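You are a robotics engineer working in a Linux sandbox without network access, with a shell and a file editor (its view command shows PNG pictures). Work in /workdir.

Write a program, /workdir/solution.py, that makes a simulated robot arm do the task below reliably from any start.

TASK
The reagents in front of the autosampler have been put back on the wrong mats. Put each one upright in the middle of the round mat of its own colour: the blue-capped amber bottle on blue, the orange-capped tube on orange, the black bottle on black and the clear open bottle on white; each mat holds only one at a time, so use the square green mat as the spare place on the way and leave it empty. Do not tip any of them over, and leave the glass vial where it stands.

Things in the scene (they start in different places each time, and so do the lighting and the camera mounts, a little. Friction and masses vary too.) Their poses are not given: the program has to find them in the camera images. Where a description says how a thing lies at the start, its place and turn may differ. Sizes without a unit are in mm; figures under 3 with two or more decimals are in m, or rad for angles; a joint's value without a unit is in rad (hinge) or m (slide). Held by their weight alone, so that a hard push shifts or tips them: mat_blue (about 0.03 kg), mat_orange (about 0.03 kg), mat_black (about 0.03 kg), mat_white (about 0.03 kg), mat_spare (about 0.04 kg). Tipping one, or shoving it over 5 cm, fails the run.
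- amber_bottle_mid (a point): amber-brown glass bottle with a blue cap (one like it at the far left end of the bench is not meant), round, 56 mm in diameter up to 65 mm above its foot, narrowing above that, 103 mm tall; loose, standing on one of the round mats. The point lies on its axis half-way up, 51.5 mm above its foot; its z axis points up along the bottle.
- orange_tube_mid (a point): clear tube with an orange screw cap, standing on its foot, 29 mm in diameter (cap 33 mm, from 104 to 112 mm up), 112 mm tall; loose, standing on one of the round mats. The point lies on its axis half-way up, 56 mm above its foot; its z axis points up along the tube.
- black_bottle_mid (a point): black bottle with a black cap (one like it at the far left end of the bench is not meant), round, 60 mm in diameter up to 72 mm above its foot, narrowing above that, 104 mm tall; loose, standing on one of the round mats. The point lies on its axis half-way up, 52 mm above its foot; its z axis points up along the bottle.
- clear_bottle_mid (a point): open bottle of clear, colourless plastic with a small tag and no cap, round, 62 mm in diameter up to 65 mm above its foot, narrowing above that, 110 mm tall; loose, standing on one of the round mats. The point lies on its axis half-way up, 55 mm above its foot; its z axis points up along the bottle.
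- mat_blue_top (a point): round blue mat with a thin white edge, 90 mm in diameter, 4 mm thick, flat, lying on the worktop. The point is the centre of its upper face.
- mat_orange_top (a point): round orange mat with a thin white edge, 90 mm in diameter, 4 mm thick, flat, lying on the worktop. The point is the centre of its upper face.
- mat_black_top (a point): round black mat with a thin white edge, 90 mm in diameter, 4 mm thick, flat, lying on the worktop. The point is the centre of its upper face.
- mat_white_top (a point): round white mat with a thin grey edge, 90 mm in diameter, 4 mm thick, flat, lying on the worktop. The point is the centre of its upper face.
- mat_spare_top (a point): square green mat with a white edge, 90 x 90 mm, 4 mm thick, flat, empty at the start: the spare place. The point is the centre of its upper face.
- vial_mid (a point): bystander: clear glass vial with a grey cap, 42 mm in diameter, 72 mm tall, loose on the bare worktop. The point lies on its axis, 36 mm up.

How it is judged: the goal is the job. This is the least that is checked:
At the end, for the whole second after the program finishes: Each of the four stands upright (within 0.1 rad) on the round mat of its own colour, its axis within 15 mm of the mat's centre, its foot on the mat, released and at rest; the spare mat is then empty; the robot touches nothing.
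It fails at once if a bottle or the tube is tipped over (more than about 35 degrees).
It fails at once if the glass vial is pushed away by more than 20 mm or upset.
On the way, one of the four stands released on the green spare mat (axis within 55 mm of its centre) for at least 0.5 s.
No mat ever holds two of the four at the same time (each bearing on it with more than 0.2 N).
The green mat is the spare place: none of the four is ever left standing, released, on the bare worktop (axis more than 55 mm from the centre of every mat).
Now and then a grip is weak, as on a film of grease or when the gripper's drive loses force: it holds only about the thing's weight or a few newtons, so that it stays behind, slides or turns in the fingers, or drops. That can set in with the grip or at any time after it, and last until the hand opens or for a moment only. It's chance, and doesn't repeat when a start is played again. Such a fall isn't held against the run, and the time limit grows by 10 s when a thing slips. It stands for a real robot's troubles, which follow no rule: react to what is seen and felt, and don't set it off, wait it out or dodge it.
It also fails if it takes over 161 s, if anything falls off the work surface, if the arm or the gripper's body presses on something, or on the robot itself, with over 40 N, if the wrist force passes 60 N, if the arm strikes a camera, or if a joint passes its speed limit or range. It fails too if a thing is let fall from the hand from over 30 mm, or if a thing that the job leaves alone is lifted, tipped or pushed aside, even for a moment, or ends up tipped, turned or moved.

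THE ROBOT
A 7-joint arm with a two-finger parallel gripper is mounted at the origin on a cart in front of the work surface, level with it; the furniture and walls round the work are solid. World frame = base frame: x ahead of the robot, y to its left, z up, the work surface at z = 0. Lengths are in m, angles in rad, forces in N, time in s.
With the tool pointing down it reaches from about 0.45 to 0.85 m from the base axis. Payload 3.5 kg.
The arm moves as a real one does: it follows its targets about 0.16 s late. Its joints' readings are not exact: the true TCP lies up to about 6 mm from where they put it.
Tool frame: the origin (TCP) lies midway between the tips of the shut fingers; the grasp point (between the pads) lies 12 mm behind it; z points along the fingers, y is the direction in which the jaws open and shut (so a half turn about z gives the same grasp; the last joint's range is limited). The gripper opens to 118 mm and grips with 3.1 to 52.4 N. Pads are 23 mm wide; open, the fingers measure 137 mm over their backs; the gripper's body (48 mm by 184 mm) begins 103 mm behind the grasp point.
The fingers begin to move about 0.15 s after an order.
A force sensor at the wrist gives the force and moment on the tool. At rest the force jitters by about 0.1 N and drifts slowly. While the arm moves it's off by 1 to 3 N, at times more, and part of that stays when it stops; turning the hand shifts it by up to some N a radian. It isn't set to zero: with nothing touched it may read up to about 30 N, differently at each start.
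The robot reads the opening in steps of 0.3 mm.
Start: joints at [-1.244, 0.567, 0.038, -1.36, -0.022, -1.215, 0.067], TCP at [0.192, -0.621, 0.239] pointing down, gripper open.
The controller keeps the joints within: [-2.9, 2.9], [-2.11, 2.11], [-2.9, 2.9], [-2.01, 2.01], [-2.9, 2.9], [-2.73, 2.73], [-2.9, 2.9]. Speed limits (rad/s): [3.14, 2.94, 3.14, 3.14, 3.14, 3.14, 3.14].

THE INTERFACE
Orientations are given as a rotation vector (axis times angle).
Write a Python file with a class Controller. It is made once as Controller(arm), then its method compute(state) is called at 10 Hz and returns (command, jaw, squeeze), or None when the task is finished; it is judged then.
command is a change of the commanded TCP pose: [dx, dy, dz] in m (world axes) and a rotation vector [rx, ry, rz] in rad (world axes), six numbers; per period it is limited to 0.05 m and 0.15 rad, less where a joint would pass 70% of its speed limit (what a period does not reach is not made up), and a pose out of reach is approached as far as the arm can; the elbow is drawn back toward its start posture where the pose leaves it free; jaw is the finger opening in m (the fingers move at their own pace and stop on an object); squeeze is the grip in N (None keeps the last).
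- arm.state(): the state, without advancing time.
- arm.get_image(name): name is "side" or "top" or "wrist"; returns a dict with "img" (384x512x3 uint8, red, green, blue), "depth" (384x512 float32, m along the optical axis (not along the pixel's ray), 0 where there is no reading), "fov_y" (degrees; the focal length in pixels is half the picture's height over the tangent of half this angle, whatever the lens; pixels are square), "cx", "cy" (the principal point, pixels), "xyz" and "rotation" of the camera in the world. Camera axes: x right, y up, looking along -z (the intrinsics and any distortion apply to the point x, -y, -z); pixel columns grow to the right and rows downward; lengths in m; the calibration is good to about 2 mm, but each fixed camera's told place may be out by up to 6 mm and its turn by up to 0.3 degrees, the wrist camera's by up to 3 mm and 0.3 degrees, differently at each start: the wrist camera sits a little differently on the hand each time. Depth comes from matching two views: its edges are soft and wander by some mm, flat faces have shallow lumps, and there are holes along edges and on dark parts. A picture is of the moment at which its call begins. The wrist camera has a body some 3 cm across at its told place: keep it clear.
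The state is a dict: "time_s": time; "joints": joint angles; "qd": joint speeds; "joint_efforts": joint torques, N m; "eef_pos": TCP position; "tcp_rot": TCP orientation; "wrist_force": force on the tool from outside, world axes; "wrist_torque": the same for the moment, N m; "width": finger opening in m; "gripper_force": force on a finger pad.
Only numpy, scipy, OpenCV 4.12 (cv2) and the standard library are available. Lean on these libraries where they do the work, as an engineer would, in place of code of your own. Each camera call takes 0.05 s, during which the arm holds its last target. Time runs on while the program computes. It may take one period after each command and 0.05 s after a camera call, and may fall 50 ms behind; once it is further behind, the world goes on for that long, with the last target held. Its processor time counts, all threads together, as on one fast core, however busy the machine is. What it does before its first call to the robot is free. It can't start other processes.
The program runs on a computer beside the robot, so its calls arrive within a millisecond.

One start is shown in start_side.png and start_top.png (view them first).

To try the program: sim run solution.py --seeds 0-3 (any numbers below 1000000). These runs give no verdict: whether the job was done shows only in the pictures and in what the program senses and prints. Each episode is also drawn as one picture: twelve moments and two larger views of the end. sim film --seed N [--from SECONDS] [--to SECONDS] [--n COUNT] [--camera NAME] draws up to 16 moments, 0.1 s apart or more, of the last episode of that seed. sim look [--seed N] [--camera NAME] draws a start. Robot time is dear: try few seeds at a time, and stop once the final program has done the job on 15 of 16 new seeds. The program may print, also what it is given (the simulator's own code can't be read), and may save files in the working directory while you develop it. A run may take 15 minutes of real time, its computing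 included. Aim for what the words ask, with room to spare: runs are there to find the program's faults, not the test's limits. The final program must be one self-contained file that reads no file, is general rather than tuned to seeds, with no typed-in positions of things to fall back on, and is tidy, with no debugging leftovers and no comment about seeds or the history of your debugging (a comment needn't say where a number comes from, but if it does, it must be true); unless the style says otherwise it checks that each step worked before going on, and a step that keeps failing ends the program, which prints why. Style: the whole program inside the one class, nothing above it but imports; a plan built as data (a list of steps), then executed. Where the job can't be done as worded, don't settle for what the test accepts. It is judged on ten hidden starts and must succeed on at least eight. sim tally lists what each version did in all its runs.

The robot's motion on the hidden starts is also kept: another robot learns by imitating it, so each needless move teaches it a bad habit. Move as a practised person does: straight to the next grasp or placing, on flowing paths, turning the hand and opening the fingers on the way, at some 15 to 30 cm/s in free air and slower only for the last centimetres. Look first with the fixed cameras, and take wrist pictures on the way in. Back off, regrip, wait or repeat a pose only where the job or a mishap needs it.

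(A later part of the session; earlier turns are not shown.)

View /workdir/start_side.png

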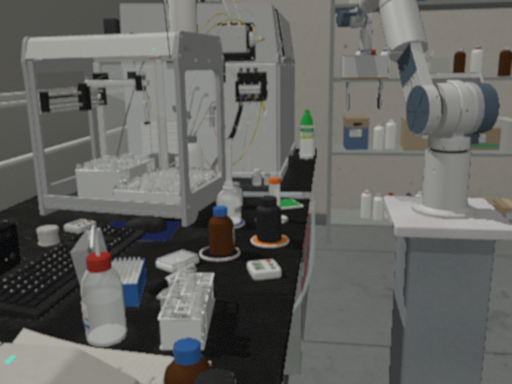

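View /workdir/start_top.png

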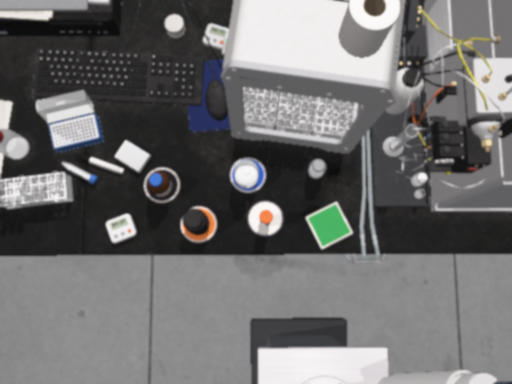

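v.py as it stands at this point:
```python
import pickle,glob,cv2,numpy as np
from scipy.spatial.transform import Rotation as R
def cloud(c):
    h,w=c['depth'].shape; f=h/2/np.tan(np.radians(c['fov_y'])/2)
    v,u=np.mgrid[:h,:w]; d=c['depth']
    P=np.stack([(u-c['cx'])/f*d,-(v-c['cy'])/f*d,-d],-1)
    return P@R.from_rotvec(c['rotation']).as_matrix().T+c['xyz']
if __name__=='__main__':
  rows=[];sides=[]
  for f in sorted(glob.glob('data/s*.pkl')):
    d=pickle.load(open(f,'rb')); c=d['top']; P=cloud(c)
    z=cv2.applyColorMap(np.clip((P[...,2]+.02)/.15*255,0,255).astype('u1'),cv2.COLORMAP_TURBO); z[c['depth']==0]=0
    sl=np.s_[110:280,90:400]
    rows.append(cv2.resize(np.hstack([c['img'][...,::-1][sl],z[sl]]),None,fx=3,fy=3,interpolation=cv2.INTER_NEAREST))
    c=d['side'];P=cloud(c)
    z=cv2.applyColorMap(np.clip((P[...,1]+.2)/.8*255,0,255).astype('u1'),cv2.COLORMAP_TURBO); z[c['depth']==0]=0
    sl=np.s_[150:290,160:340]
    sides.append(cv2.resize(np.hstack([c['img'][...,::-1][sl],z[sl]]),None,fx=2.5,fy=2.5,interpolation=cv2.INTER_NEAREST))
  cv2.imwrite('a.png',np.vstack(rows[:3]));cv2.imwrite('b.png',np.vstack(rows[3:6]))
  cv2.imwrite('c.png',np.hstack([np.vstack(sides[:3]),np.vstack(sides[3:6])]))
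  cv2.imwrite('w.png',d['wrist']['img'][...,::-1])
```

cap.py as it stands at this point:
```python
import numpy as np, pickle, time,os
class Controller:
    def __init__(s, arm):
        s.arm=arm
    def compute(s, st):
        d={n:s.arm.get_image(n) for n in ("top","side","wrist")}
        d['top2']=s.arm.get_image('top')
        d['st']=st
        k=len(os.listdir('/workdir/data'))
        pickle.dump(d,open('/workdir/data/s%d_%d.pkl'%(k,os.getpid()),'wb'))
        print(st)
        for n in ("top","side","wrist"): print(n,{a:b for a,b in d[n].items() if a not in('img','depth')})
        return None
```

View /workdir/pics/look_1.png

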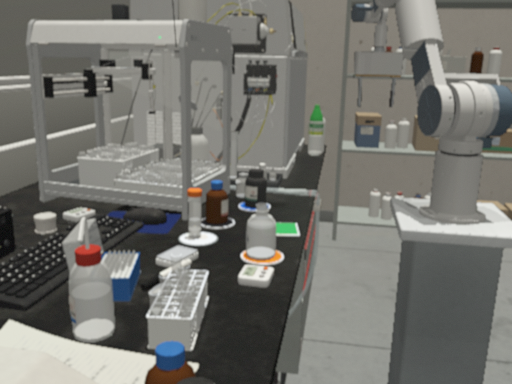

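```bash
cd /workdir; cat > probe.py <<'E'
import numpy as np, pickle
from scipy.spatial.transform import Rotation as R
def ori(yaw,tilt=0): return R.from_euler('z',yaw)*R.from_euler('y',-tilt)*R.from_euler('x',np.pi)
class Controller:
    def __init__(s, arm):
        s.arm=arm; s.g=s.run(); s.log=[]; s.pics=[]
    def compute(s, st):
        s.st=st; s.log.append(st)
        r=next(s.g,None)
        if r is None: pickle.dump((s.log,s.pics),open('/workdir/probe.pkl','wb'))
        else: st['cmd']=s.p.copy(); st['jaw']=r[1]
        return r
    def go(s,a,b,n,jaw=.118):
        a=np.array(a);b=np.array(b)
        for k in range(1,n+1):
            t=k/n; t=t*t*(3-2*t); r,az,z,yw,tl=a+(b-a)*t
            p=np.array([r*np.cos(az),r*np.sin(az),z]);o=ori(az+yw,tl)
            c=np.r_[p-s.p,(o*s.o.inv()).as_rotvec()]; s.p=p;s.o=o
            yield c,jaw,20
    def snap(s,jaw=.118):
        for k in range(6): yield np.zeros(6),jaw,20
        s.pics.append((s.st,{n:s.arm.get_image(n) for n in('top','side','wrist')}))
        print(s.p.round(3),s.st['eef_pos'].round(3),s.st['joints'].round(2))
    def run(s):
        s.p=s.st['eef_pos'].copy(); s.o=R.from_rotvec(s.st['tcp_rot'])
        W=[[.65,-1.271,.238,0,0],[.5,-1.1,.33,.3,.15],[.43,0,.36,1.5,0],[.47,.6,.25,1.57-.6,0],[.5,.6,.2,-.6,0],[.52,.4,.2,-.4,.3]]
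        for i,(a,b,n) in enumerate(zip(W,W[1:],[15,28,20,20,12])):
            j=.118 if i<4 else .04
            yield from s.go(a,b,n,j)
            if i>0: yield from s.snap(j)
E
sim run probe.py --seeds 0; ls pics
```

```text
seed 0: ran (13.8 s)
  peaks (forces smoothed over 0.04 s; joint_speed as a share of its limit): {'wrist_N': 0.67, 'joint_speed': 0.34}
  printed:
    [0.43 0.   0.36] [ 0.429 -0.     0.36 ] [-0.18  0.05  0.27 -1.77 -0.01 -1.33 -1.4 ]
    [0.388 0.265 0.25 ] [0.387 0.264 0.25 ] [ 0.51  0.21  0.19 -1.88 -0.05 -1.06 -0.85]
    [0.413 0.282 0.2  ] [0.413 0.282 0.201] [ 0.79  0.38 -0.17 -1.8   0.07 -0.97  0.6 ]
    [0.479 0.202 0.2  ] [0.479 0.203 0.202] [ 0.84  0.33 -0.35 -1.98 -0.07 -0.59  0.59]
seed 0 drawn, picture: /workdir/pics/film_7_0.png
1 run
film_7_0.png
look_1.png
```

```bash
cd /workdir; cat > v3.py <<'E'
from v import *
from scipy.optimize import least_squares
np.set_printoptions(precision=4,suppress=True,linewidth=150)
log,pics=pickle.load(open('probe.pkl','rb'))
cv2.imwrite('a.png',np.vstack([np.hstack([p[n]['img'][...,::-1] for n in('top','side','wrist')]) for s,p in pics]))
Q=np.array([s['joints'] for s in log]);P=np.array([s['eef_pos'] for s in log]);O=R.from_rotvec([s['tcp_rot'] for s in log])
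import itertools
def fk(x,sg):
    p=np.zeros((len(Q),3));o=R.identity(len(Q))
    for i,a in enumerate('zyzyzyz'):
        p=p+o.apply(x[3*i:3*i+3]);o=o*R.from_euler(a,sg[i]*Q[:,i:i+1])
    return p+o.apply(x[21:24]),o
best=[]
for sg in itertools.product([1,-1],repeat=7):
    _,o=fk(np.zeros(24),sg);e=(o.inv()*O);m=e.mean();best.append(((m.inv()*e).magnitude().max(),sg,m.as_rotvec()))
best.sort(key=lambda b:b[0]);print(best[:3]);sg=best[0][1]
def X(y):
    x=np.zeros(24);x[[5,11,17,23,9,15,12,21,22,3]]=y;return x
r=least_squares(lambda y:(fk(X(y),sg)[0]-P).ravel(),np.zeros(10));print(r.x,abs(r.fun).max())
for s in log[14:44:2]: print(s['time_s'],s['cmd']-s['eef_pos'],s['wrist_force'],s['joints'])
for s in log[-20:]: print(s['time_s'],s['width'],s['gripper_force'],s['wrist_force'])
E
python3 v3.py
```

View /workdir/a.png

View /workdir/pics/film_7_0.png

```text
[(np.float64(1.3797825868618847e-15), (1, 1, 1, -1, 1, -1, 1), array([-0.    ,  0.    ,  3.1416])), (np.float64(0.14990240752772055), (1, 1, 1, -1, -1, -1, 1), array([0.0181, 0.0067, 3.1377])), (np.float64(0.45841997431041354), (1, -1, 1, 1, -1, 1, 1), array([-0.1945, -0.0052,  3.1324]))]
[ 0.3111  0.5634  0.3848  0.3988 -0.0158 -0.0237  0.0496  0.0094 -0.0372  0.0232] 0.017072274358528206
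1.4 [0.0023 0.0142 0.0046] [ 2.3393  6.6936 -9.5774] [-1.1177  0.1691  0.0527 -1.7278  0.0225 -1.1066 -0.237 ]
1.6 [ 0.0046  0.0061 -0.    ] [ 2.6183  6.2471 -9.196 ] [-1.1042  0.1439  0.0524 -1.7453  0.033  -1.1065 -0.2657]
1.8 [0.0186 0.0159 0.0011] [ 1.9293  5.5373 -9.4899] [-1.0904  0.1422  0.0468 -1.7467  0.0369 -1.1065 -0.2861]
2.0 [0.0329 0.0271 0.0018] [ 1.67    4.9939 -9.204 ] [-1.0654  0.1386  0.0514 -1.7468  0.0403 -1.1176 -0.3313]
2.2 [0.0384 0.037  0.0025] [ 0.9186  4.8177 -9.1999] [-1.0277  0.1328  0.0782 -1.7467  0.0438 -1.1354 -0.4025]
2.4 [0.0405 0.0471 0.0031] [  1.8854   4.8682 -10.0483] [-0.9785  0.1257  0.1123 -1.7467  0.0459 -1.1582 -0.4941]
2.6 [0.038  0.0557 0.0032] [ 1.3472  3.9906 -9.4652] [-0.9178  0.1173  0.1527 -1.7467  0.0462 -1.1843 -0.5996]
2.8 [0.0313 0.0614 0.0029] [  2.6277   4.7267 -10.4466] [-0.8471  0.1079  0.1963 -1.7471  0.0462 -1.2117 -0.7133]
3.0 [0.0233 0.063  0.0033] [ 0.9525  2.8848 -8.6584] [-0.7683  0.0974  0.2401 -1.7507  0.0437 -1.2383 -0.8304]
3.2 [0.0149 0.0621 0.0031] [ 1.3774  3.7669 -9.4001] [-0.684   0.0859  0.2812 -1.7555  0.0357 -1.2622 -0.9465]
3.4 [0.0072 0.0575 0.0028] [ 1.1955  3.5475 -8.6125] [-0.5973  0.0736  0.3171 -1.7617  0.0268 -1.2822 -1.0578]
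3.6 [0.0012 0.0495 0.0024] [  1.1929   4.235  -10.3901] [-0.5115  0.0612  0.3452 -1.7688  0.018  -1.2978 -1.1604]
3.8 [-0.0024  0.0388  0.0018] [ 2.3905  3.6044 -8.6425] [-0.4304  0.0497  0.3634 -1.7757  0.0101 -1.3089 -1.2503]
4.0 [-0.0034  0.0256  0.001 ] [ 1.2756  4.4624 -9.3574] [-0.3575  0.0404  0.37   -1.7811  0.0037 -1.3163 -1.3228]
4.2 [-0.0025  0.0084 -0.    ] [ 2.6249  3.7532 -8.6409] [-0.2969  0.0352  0.3699 -1.7837 -0.0027 -1.3212 -1.3731]
10.3 0.11786 0.0 [ 1.6892  4.8175 -8.8923]
10.4 0.11786 0.0 [ 1.6399  4.9328 -8.9714]
10.65 0.11786 0.0 [ 1.4997  4.6625 -8.8959]
10.75 0.112748 0.0 [ 1.3413  4.4485 -8.6928]
10.85 0.092868 0.0 [ 1.552   4.966  -9.3042]
10.95 0.06986400000000001 0.0 [ 2.1318  5.0199 -9.4015]
11.05 0.047428000000000005 0.0 [ 2.6738  5.2372 -9.0457]
11.15 0.040896 0.0 [ 1.2491  5.017  -9.574 ]
11.25 0.040044 0.0 [ 1.7593  5.4675 -8.9599]
11.35 0.040044 0.0 [ 1.2672  4.8711 -9.0195]
11.45 0.040044 0.0 [  1.7745   4.4813 -10.2474]
11.55 0.040044 0.0 [ 1.58    4.8573 -9.5409]
11.65 0.040044 0.0 [ 2.1027  4.7277 -8.7215]
11.75 0.040044 0.0 [ 2.0307  4.0969 -9.3506]
11.85 0.040044 0.0 [ 1.6881  4.5285 -9.2848]
11.95 0.040044 0.0 [ 2.2082  4.9225 -9.6107]
12.05 0.040044 0.0 [ 1.8023  5.0802 -9.6917]
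12.15 0.040044 0.0 [ 1.9812  5.0159 -9.5245]
12.25 0.040044 0.0 [ 1.9216  5.132  -9.5155]
12.35 0.040044 0.0 [ 1.9325  5.0933 -9.5885]
```

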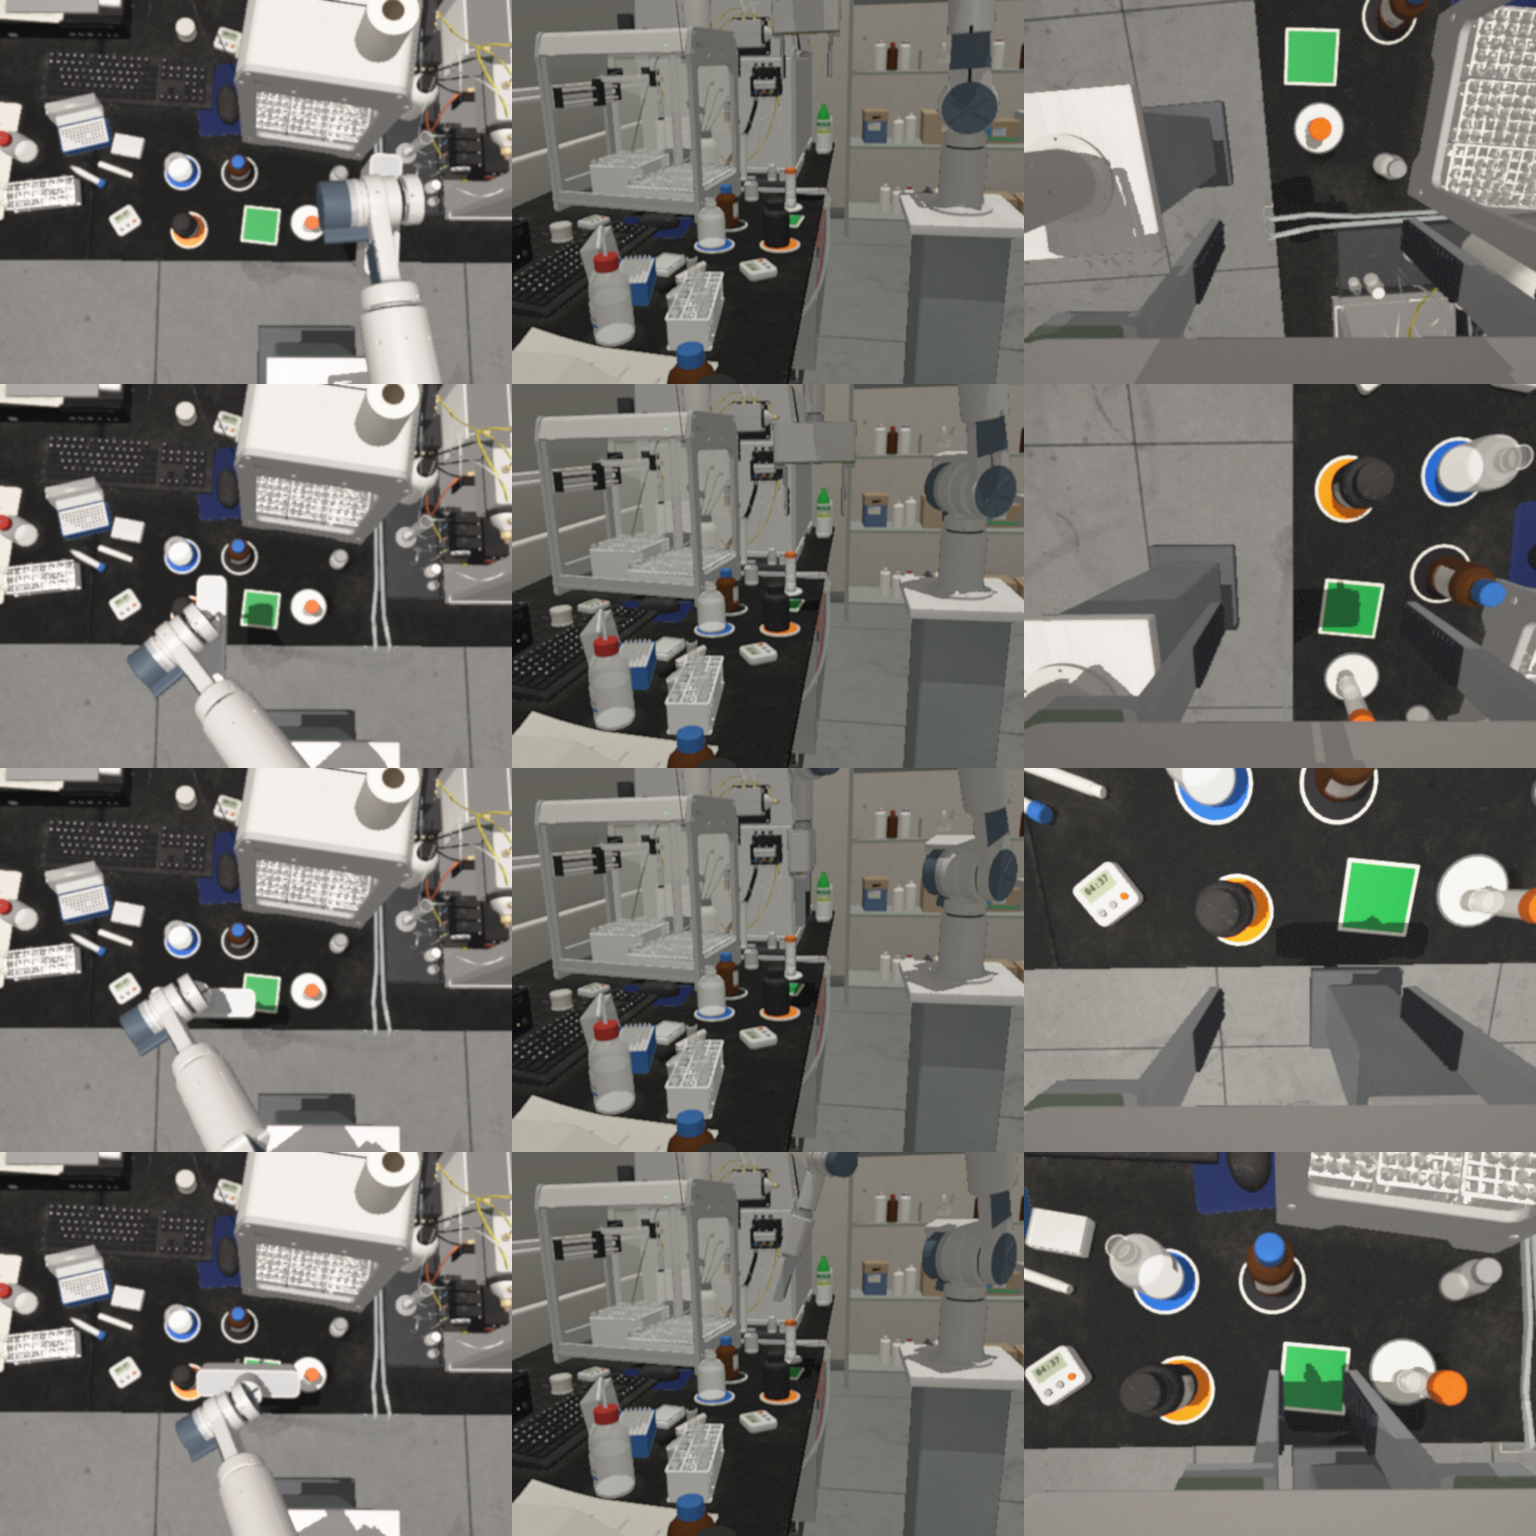

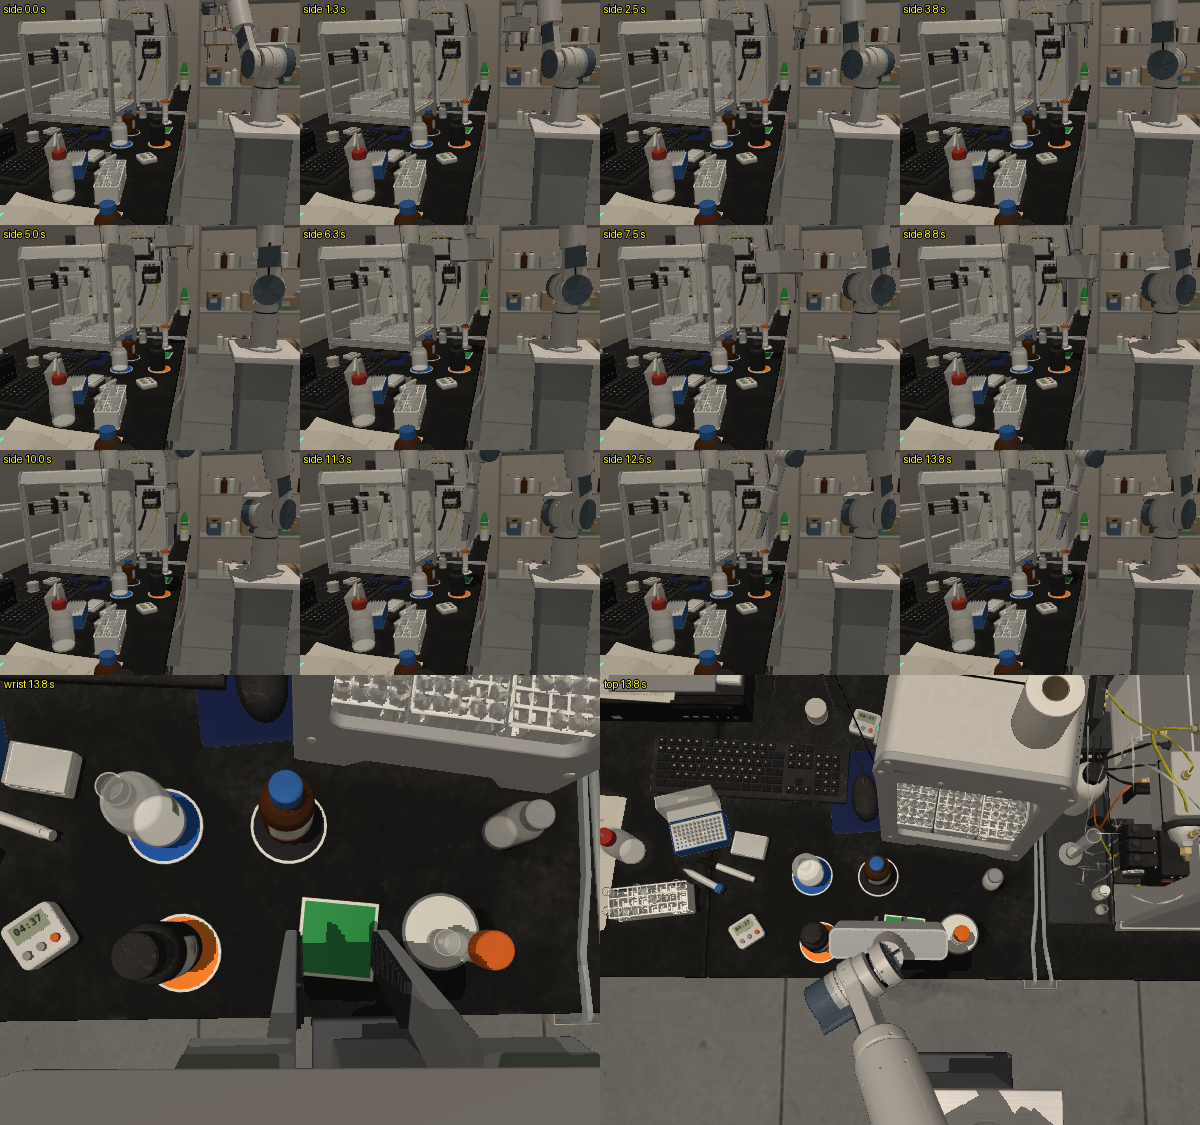

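```bash
cd /workdir; cat > v4.py <<'E'
from v import *
from scipy.optimize import least_squares
np.set_printoptions(precision=4,suppress=True,linewidth=150)
log,pics=pickle.load(open('probe.pkl','rb'))
Q=np.array([s['joints'] for s in log]);P=np.array([s['eef_pos'] for s in log])
sg=(1, 1, 1, -1, 1, -1, 1)
def fk(x):
    p=np.zeros((len(Q),3));o=R.identity(len(Q))
    for i,a in enumerate('zyzyzyz'):
        p=p+o.apply(x[3*i:3*i+3]);o=o*R.from_euler(a,sg[i]*Q[:,i:i+1])
    return p+o.apply(x[21:24])
A=np.array([fk(e).ravel() for e in np.eye(24)]).T
x=np.linalg.lstsq(A,P.ravel(),rcond=1e-9)[0];print(x.reshape(-1,3),abs(A@x-P.ravel()).max())
# hand shape in tool frame
ims=[]
for s,p in pics:
  Rt=R.from_rotvec(s['tcp_rot']);im=np.zeros((700,800,3),'u1')
  for n,col in(('top',(0,0,255)),('side',(0,255,0)),('wrist',(255,100,0))):
    c=p[n];X=Rt.inv().apply(cloud(c)[c['depth']>0]-s['eef_pos'])
    X=X[(abs(X[:,:2])<.199).all(1)&(X[:,2]>-.649)&(X[:,2]<.02)]
    for a in(0,1): im[((X[:,2]+.65)*1000).astype(int),((X[:,a]+.2)*1000).astype(int)+400*a]=col
  im[::50,::4]=128;im[::4,::50]=128
  ims.append(im)
cv2.imwrite('a.png',np.vstack([np.hstack(ims[:2]),np.hstack(ims[2:])]))
E
python3 v4.py
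```

View /workdir/a.png

```text
[[ 0.     -0.      0.1415]
 [-0.      0.0413  0.1415]
 [ 0.      0.0413  0.2572]
 [-0.     -0.0346  0.2572]
 [ 0.     -0.0346  0.1973]
 [-0.     -0.0229  0.1973]
 [-0.     -0.0229  0.1699]
 [-0.      0.      0.1699]] 1.4432899320127035e-15
```

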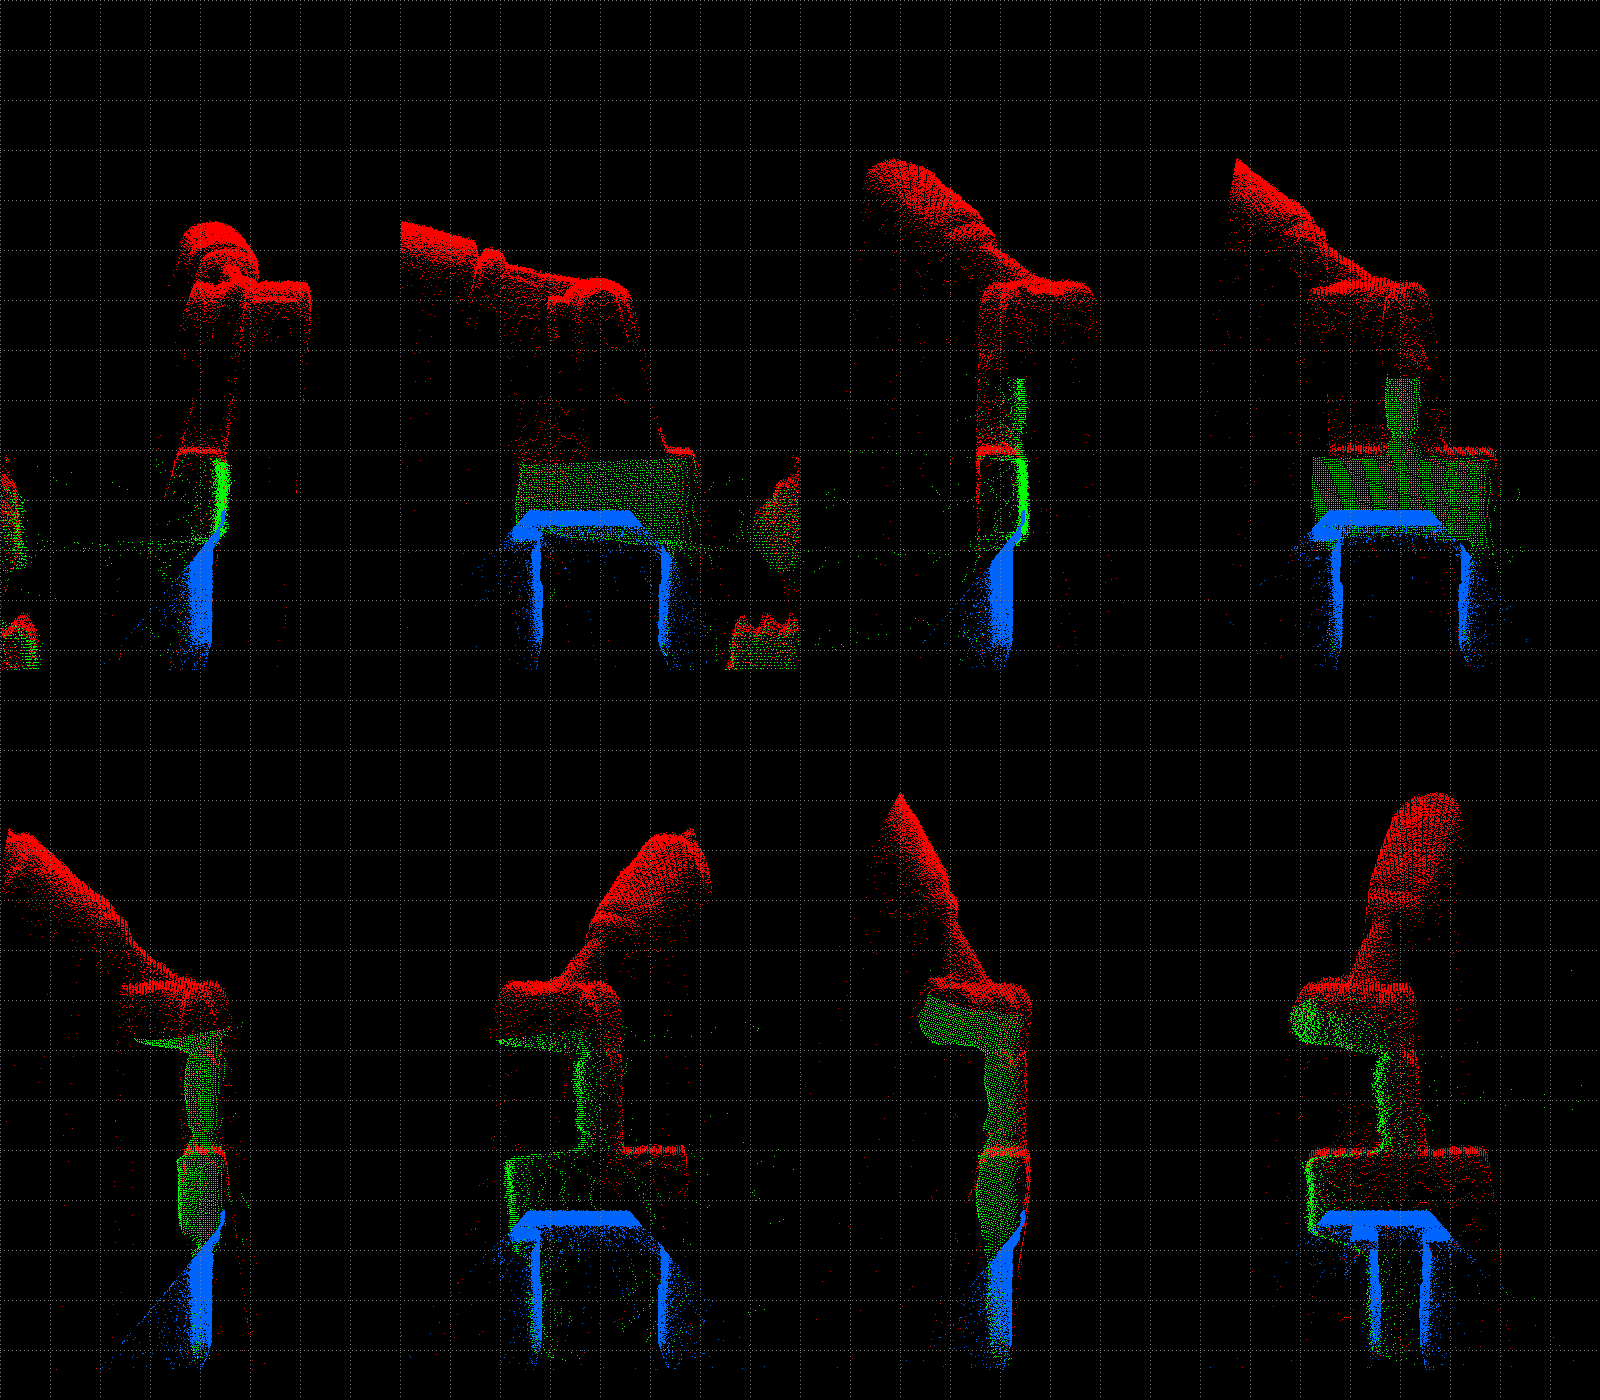

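```bash
cd /workdir; cp probe.pkl probe0.pkl; python3 - <<'E'
s=open('probe.py').read()
i=s.index('        W=[[')
s=s[:i]+'''        def pol(x,y,z,yw=2.6): return [np.hypot(x,y),np.arctan2(y,x),z,yw,0]
        W=[[.65,-1.271,.238,0,0],[.45,-.9,.2,2.5,0],[.44,-.9,.035,2.6,0],[.44,-.85,.2,2.6,0],pol(.44,-.05,.2),pol(.44,-.05,.14),pol(.565,.155,.2),pol(.565,.155,.14),pol(.595,.32,.2),pol(.595,.32,.14),pol(.45,.34,.2),pol(.45,.34,.14)]
        for i,(a,b,n) in enumerate(zip(W,W[1:],[28,12,10,18,5,14,5,10,5,10,5])):
            yield from s.go(a,b,n,.09)
            if i in(1,3,4,5,6,7,8,9,10): yield from s.snap(.09)
'''
open('probe.py','w').write(s)
E
sim run probe.py --seeds 1; cat > v3.py <<'E'
from v import *
np.set_printoptions(precision=4,suppress=True,linewidth=150)
log,pics=pickle.load(open('probe.pkl','rb'))
ims=[]
for s,p in pics[1:]:
    c=p['wrist'];P=cloud(c)
    z=cv2.applyColorMap(np.clip((P[...,2]+.02)/.15*255,0,255).astype('u1'),cv2.COLORMAP_TURBO); z[c['depth']==0]=0
    ims.append(np.hstack([c['img'][...,::-1],z]))
cv2.imwrite('a.png',np.vstack([np.hstack(ims[i:i+2]) for i in range(0,8,2)]))
for s in log[26:60]: print(round(s['time_s'],2),s['cmd'],s['eef_pos'],s['wrist_force'].round(1),s['joints'].round(2))
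E
python3 v3.py
```

View /workdir/a.png

```text
seed 1: ran (20.25 s)
  peaks (forces smoothed over 0.04 s; joint_speed as a share of its limit): {'wrist_N': 1.33, 'joint_speed': 0.4}
  printed:
    [ 0.274 -0.345  0.035] [ 0.28  -0.351  0.039] [-0.56  0.64 -0.37 -2.01  0.41 -0.58 -2.9 ]
    [ 0.44 -0.05  0.2 ] [ 0.447 -0.056  0.204] [ 0.16  0.33 -0.27 -1.89  0.1  -0.95 -2.63]
    [ 0.44 -0.05  0.14] [ 0.447 -0.055  0.144] [ 0.15  0.41 -0.27 -1.96  0.15 -0.8  -2.67]
    [0.565 0.155 0.2  ] [0.571 0.151 0.203] [ 0.35  0.51 -0.06 -1.56  0.03 -1.08 -2.57]
    [0.565 0.155 0.14 ] [0.572 0.149 0.144] [ 0.34  0.57 -0.05 -1.63  0.03 -0.95 -2.57]
    [0.595 0.32  0.2  ] [0.602 0.315 0.204] [ 0.49  0.65  0.07 -1.31 -0.05 -1.2  -2.52]
    [0.595 0.32  0.14 ] [0.602 0.314 0.144] [ 0.5   0.7   0.06 -1.38 -0.04 -1.08 -2.52]
    [0.45 0.34 0.2 ] [0.457 0.334 0.204] [ 0.67  0.45  0.03 -1.65 -0.02 -1.05 -2.53]
    [0.45 0.34 0.14] [0.457 0.334 0.144] [ 0.69  0.53  0.   -1.71 -0.   -0.91 -2.54]
seed 1 drawn, picture: /workdir/pics/film_8_1.png
1 run
2.6 [ 0.2797 -0.3535  0.2001] [ 0.2799 -0.3656  0.2037] [-0.  -3.4 -2.1] [-1.09  0.23  0.3  -1.99 -0.09 -0.93 -2.21]
2.7 [ 0.2797 -0.3525  0.2   ] [ 0.2801 -0.3603  0.2029] [ 0.3 -4.3 -1.9] [-1.05  0.23  0.26 -1.99 -0.08 -0.93 -2.27]
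2.8 [ 0.2796 -0.3523  0.1968] [ 0.2802 -0.3566  0.2024] [ 0.1 -3.9 -2. ] [-1.02  0.23  0.23 -1.99 -0.07 -0.92 -2.32]
2.9 [ 0.2793 -0.3519  0.1878] [ 0.2805 -0.3545  0.2023] [ 0.1 -3.8 -2.4] [-1.    0.23  0.21 -1.99 -0.06 -0.92 -2.34]
3.0 [ 0.2788 -0.3513  0.1742] [ 0.2806 -0.354   0.2014] [-0.3 -4.1 -1.8] [-0.98  0.24  0.18 -1.99 -0.05 -0.91 -2.36]
3.1 [ 0.2781 -0.3505  0.1572] [ 0.2807 -0.3538  0.1954] [ 0.1 -4.1 -1.9] [-0.94  0.25  0.14 -1.99 -0.04 -0.9  -2.38]
3.2 [ 0.2774 -0.3496  0.1379] [ 0.2805 -0.353   0.1839] [ 1.  -4.  -2.6] [-0.89  0.27  0.07 -2.   -0.02 -0.87 -2.41]
3.3 [ 0.2766 -0.3486  0.1175] [ 0.2802 -0.352   0.1684] [ 0.1 -3.7 -2.3] [-0.82  0.31 -0.02 -2.    0.01 -0.83 -2.46]
3.4 [ 0.2758 -0.3476  0.0971] [ 0.2797 -0.3507  0.1501] [ 0.5 -4.5 -2. ] [-0.74  0.35 -0.12 -2.    0.07 -0.78 -2.52]
3.5 [ 0.2751 -0.3467  0.0778] [ 0.2792 -0.3492  0.13  ] [-0.3 -3.9 -2.6] [-0.67  0.41 -0.21 -2.    0.14 -0.74 -2.6 ]
3.6 [ 0.2745 -0.3459  0.0608] [ 0.2786 -0.3479  0.1095] [ 0.2 -4.2 -3.4] [-0.61  0.47 -0.3  -2.    0.22 -0.7  -2.69]
3.7 [ 0.274  -0.3452  0.0472] [ 0.2777 -0.3469  0.0898] [-0.1 -4.3 -3.3] [-0.56  0.52 -0.36 -2.    0.31 -0.66 -2.78]
3.8 [ 0.2736 -0.3448  0.0382] [ 0.277  -0.347   0.0721] [ 0.6 -3.9 -2.6] [-0.54  0.57 -0.4  -2.    0.37 -0.64 -2.85]
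3.9 [ 0.2735 -0.3447  0.035 ] [ 0.2775 -0.3487  0.0585] [-0.8 -4.  -2.9] [-0.54  0.6  -0.4  -2.01  0.4  -0.61 -2.89]
4.0 [ 0.2735 -0.3447  0.035 ] [ 0.2793 -0.3501  0.0487] [-0.  -3.9 -3.1] [-0.54  0.62 -0.39 -2.01  0.4  -0.59 -2.9 ]
4.1 [ 0.2735 -0.3447  0.035 ] [ 0.2808 -0.3502  0.0426] [ 0.2 -3.8 -2.9] [-0.55  0.63 -0.38 -2.01  0.41 -0.58 -2.9 ]
4.2 [ 0.2735 -0.3447  0.035 ] [ 0.2807 -0.3507  0.0405] [ 0.1 -4.2 -2.4] [-0.56  0.64 -0.38 -2.01  0.41 -0.58 -2.9 ]
4.3 [ 0.2735 -0.3447  0.035 ] [ 0.2805 -0.351   0.0399] [ 0.1 -3.9 -2.3] [-0.56  0.64 -0.37 -2.01  0.41 -0.58 -2.9 ]
4.4 [ 0.2735 -0.3447  0.035 ] [ 0.2805 -0.3509  0.0396] [ 0.  -3.9 -2.2] [-0.56  0.64 -0.37 -2.01  0.41 -0.58 -2.9 ]
4.5 [ 0.2735 -0.3447  0.035 ] [ 0.2804 -0.3508  0.0393] [ 0.1 -3.9 -2.2] [-0.56  0.64 -0.37 -2.01  0.41 -0.58 -2.9 ]
4.6 [ 0.274  -0.3443  0.0396] [ 0.2804 -0.3507  0.039 ] [ 0.2 -4.1 -2.4] [-0.56  0.64 -0.37 -2.01  0.41 -0.58 -2.9 ]
4.85 [ 0.2753 -0.3432  0.0522] [ 0.2803 -0.3507  0.0388] [ 0.2 -3.9 -2.3] [-0.56  0.64 -0.37 -2.01  0.41 -0.58 -2.9 ]
4.95 [ 0.2772 -0.3417  0.0706] [ 0.2804 -0.35    0.0392] [-0.4 -5.3 -3.1] [-0.56  0.64 -0.37 -2.01  0.41 -0.58 -2.9 ]
5.05 [ 0.2795 -0.3398  0.0931] [ 0.2788 -0.3452  0.0463] [-1.1 -3.5 -3.7] [-0.55  0.63 -0.38 -2.    0.4  -0.6  -2.89]
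5.15 [ 0.282  -0.3377  0.1175] [ 0.2804 -0.3452  0.063 ] [ 0.2 -4.6 -2.4] [-0.53  0.6  -0.4  -1.99  0.38 -0.64 -2.87]
5.25 [ 0.2845 -0.3356  0.1419] [ 0.2833 -0.3438  0.0836] [ 0.1 -3.4 -4. ] [-0.5   0.57 -0.42 -1.98  0.36 -0.69 -2.85]
5.35 [ 0.2868 -0.3337  0.1644] [ 0.2862 -0.342   0.1066] [-0.2 -5.1 -2.3] [-0.48  0.53 -0.45 -1.96  0.33 -0.74 -2.83]
5.45 [ 0.2887 -0.3321  0.1828] [ 0.289  -0.3402  0.1307] [ 0.6 -4.  -2.7] [-0.45  0.5  -0.47 -1.93  0.3  -0.8  -2.8 ]
5.55 [ 0.2899 -0.331   0.1954] [ 0.2916 -0.3383  0.1537] [ 1.  -4.3 -1.6] [-0.43  0.46 -0.48 -1.91  0.28 -0.85 -2.78]
5.65 [ 0.2904 -0.3306  0.2   ] [ 0.2938 -0.3367  0.1737] [ 0.9 -3.9 -2.7] [-0.41  0.43 -0.5  -1.89  0.26 -0.9  -2.76]
5.75 [ 0.2926 -0.3287  0.2   ] [ 0.2954 -0.3355  0.1887] [ 0.3 -2.9 -2.1] [-0.4   0.41 -0.5  -1.87  0.25 -0.93 -2.75]
5.85 [ 0.2987 -0.3232  0.2   ] [ 0.2963 -0.3353  0.1978] [-0.1 -4.1 -1.9] [-0.39  0.4  -0.51 -1.86  0.24 -0.95 -2.74]
5.95 [ 0.3081 -0.3144  0.2   ] [ 0.298  -0.3344  0.2012] [-0.5 -4.1 -2.5] [-0.38  0.4  -0.51 -1.85  0.23 -0.96 -2.73]
6.05 [ 0.3201 -0.3024  0.2   ] [ 0.301  -0.3317  0.2025] [ 0.1 -4.8 -1.9] [-0.37  0.4  -0.51 -1.85  0.23 -0.96 -2.73]
```

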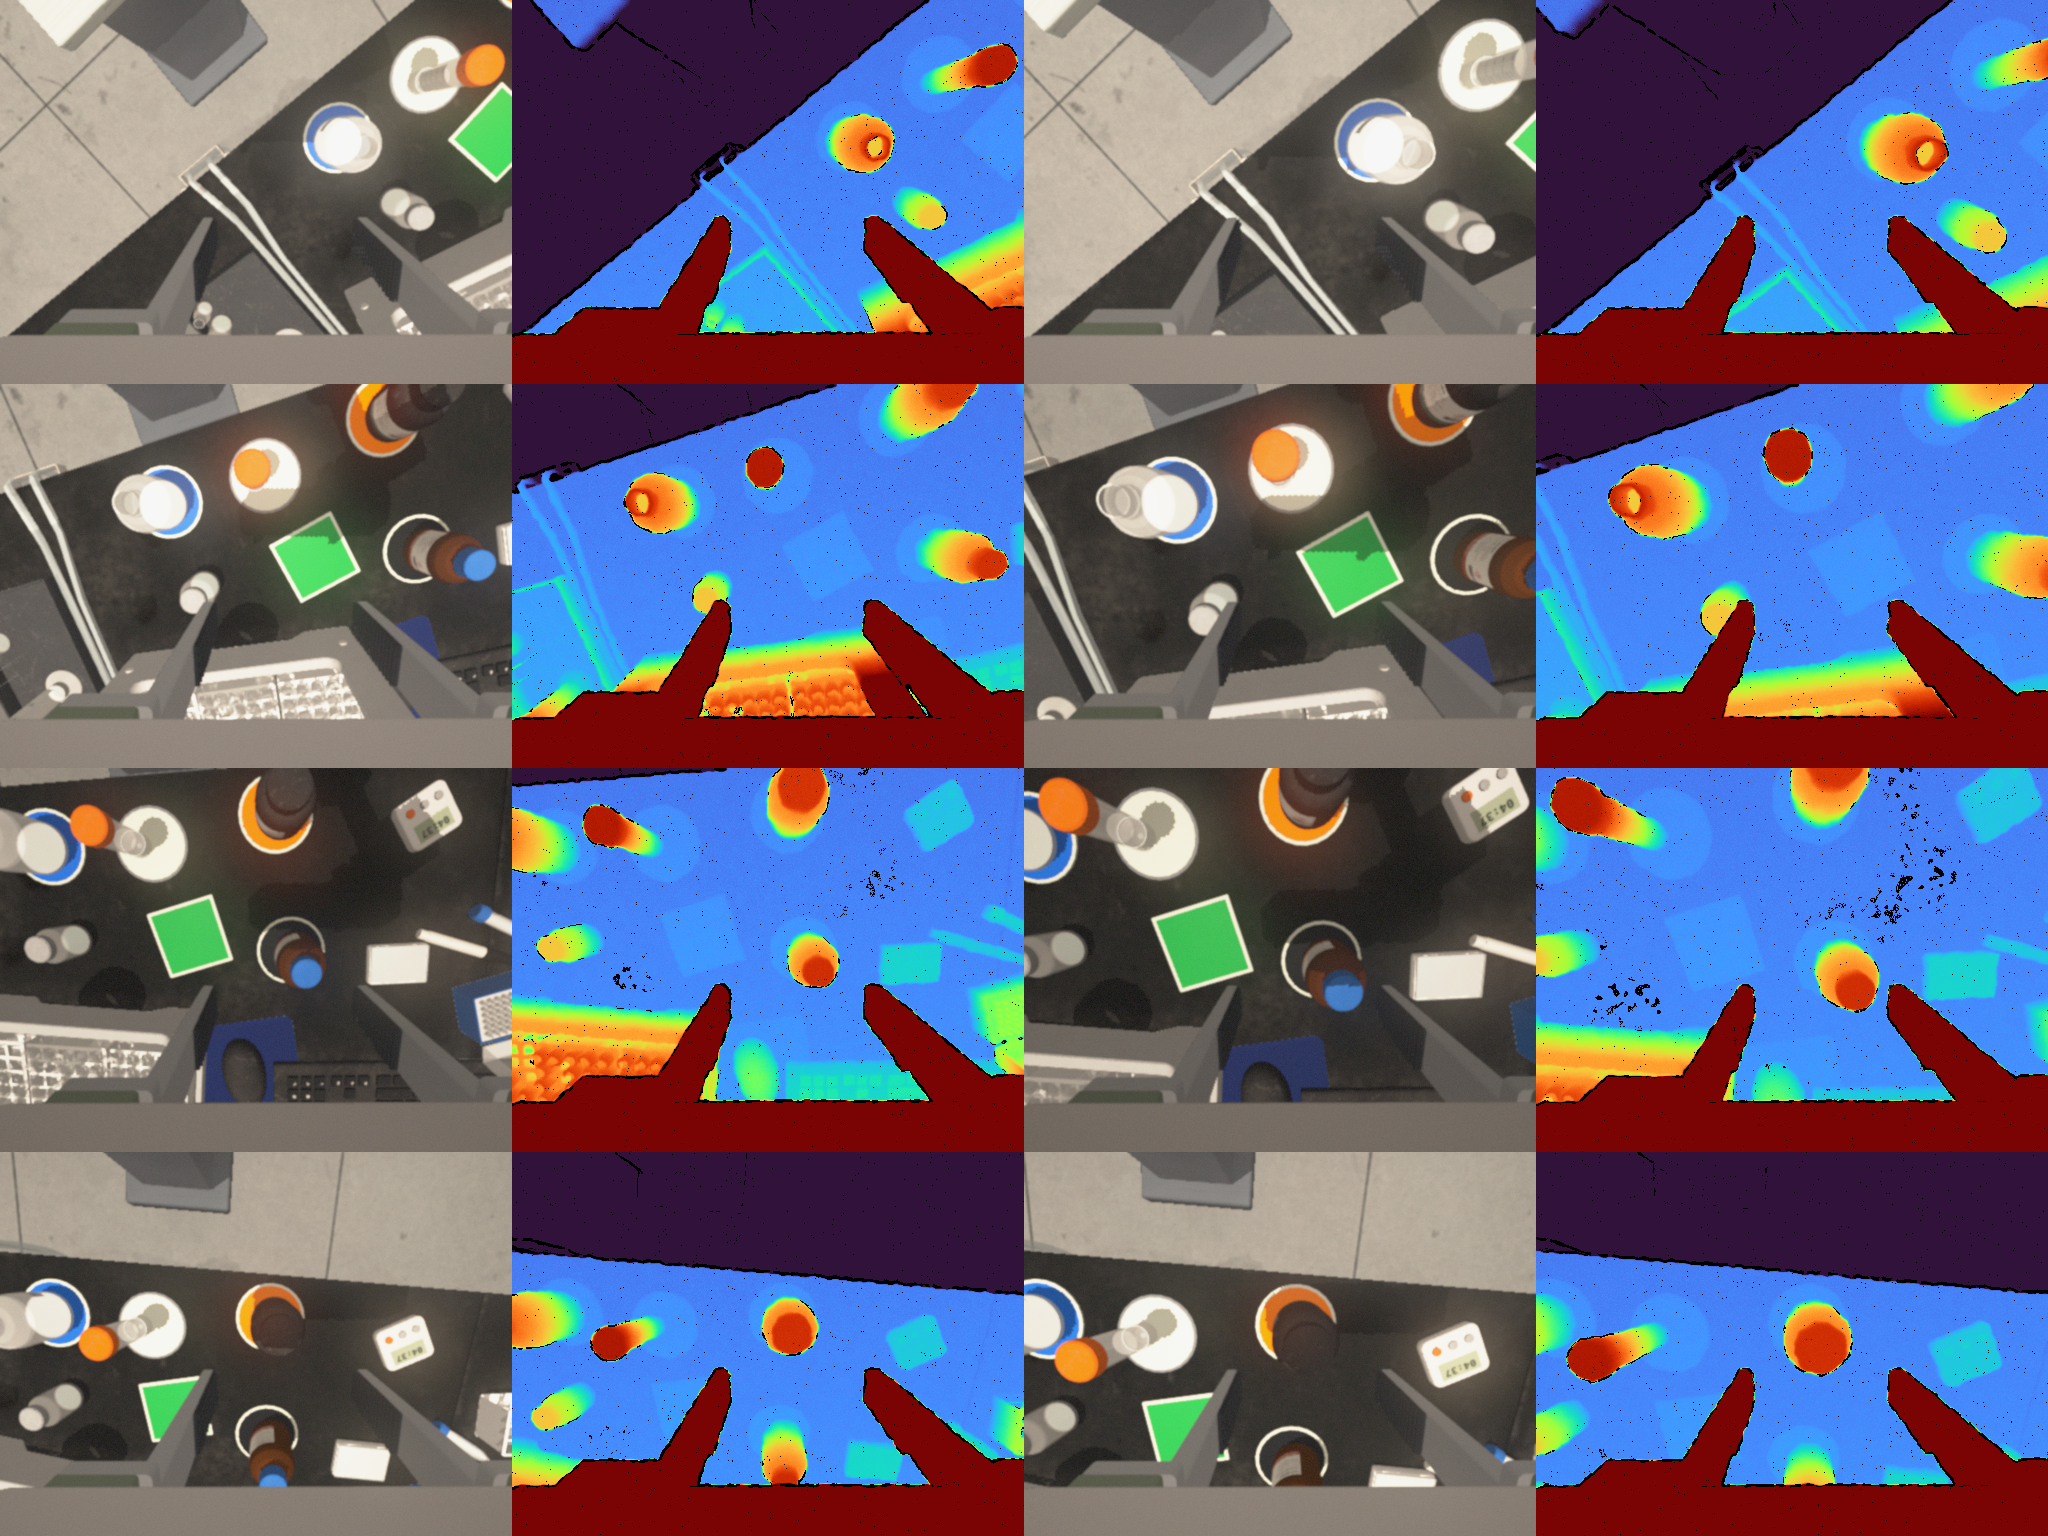

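```bash
cd /workdir; sed -i '/print/d' cap.py; sed -i "s/'\/workdir\/data\/s%d_%d.pkl'%(k,os.getpid())/'\/workdir\/data\/s%02d_%d.pkl'%(k,os.getpid())/" cap.py; sim run cap.py --seeds 6-19 | tail -1; cat > v5.py <<'E'
from v import *
from scipy.optimize import least_squares
np.set_printoptions(precision=4,suppress=True,linewidth=150)
log,pics=pickle.load(open('probe.pkl','rb'))
G={'clear':(.46,.07,.031),'tube':(.465,.19,.0145),'black':(.455,.35,.03),'amber':(.61,.37,.028)}
ims=[]
for n,(x,y,r) in G.items():
  im=np.zeros((700,350,3),'u1')
  for k,(s,p) in enumerate(pics[1:]):
    c=p['wrist'];P=cloud(c)[c['depth']>.02]
    t=P[(abs(P[:,2])<.012)&(P[:,0]>.4)];z0=np.median(t[:,2])
    Q=P[(np.hypot(P[:,0]-x,P[:,1]-y)<.06)&(P[:,2]<.125)]
    T=Q[Q[:,2]>np.percentile(Q[:,2],99.5)-.006] if len(Q)>3000 else []
    if len(T)<100 or T[:,2].mean()<.095: continue
    m=(np.percentile(T[:,:2],2,axis=0)+np.percentile(T[:,:2],98,axis=0))/2;print(n,k,m,round(z0,4),len(T))
    rr=np.hypot(*(Q[:,:2]-m).T)
    im[np.clip(((.125-Q[:,2]+z0+.004)*5000).astype(int),0,699),np.clip((rr*5000).astype(int),0,349)]=[(255,0,0),(0,255,0),(0,0,255),(255,255,0),(255,0,255),(0,255,255),(255,255,255),(128,128,255)][k]
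  im[25::50,::4]=128;im[::4,::50]=128;ims.append(im)
cv2.imwrite('a.png',np.hstack(ims))
E
python3 v5.py
```

View /workdir/a.png

```text
14 run
clear 0 [0.4573 0.0368] 0.0049 222
clear 1 [0.4563 0.037 ] 0.0047 416
clear 2 [0.459  0.0367] 0.0049 302
clear 3 [0.4591 0.0367] 0.005 473
clear 6 [0.4615 0.0511] 0.0058 382
tube 0 [0.4592 0.1542] 0.0049 1182
tube 1 [0.4557 0.1462] 0.0047 250
tube 2 [0.463  0.1557] 0.0049 1015
tube 3 [0.4631 0.1557] 0.005 1767
tube 4 [0.465  0.1571] 0.0051 1119
tube 5 [0.4647 0.1574] 0.0053 2073
tube 6 [0.4642 0.1589] 0.0058 845
tube 7 [0.463  0.1592] 0.0057 1399
black 2 [0.4495 0.3272] 0.0049 801
black 4 [0.4445 0.3307] 0.0051 1626
black 5 [0.4557 0.3304] 0.0053 759
black 6 [0.4403 0.3324] 0.0058 1211
black 7 [0.4403 0.3324] 0.0057 1972
amber 2 [0.6078 0.3404] 0.0049 730
amber 3 [0.6075 0.3294] 0.005 180
amber 4 [0.6095 0.3411] 0.0051 675
amber 5 [0.6093 0.342 ] 0.0053 1065
amber 6 [0.6012 0.3425] 0.0058 260
```

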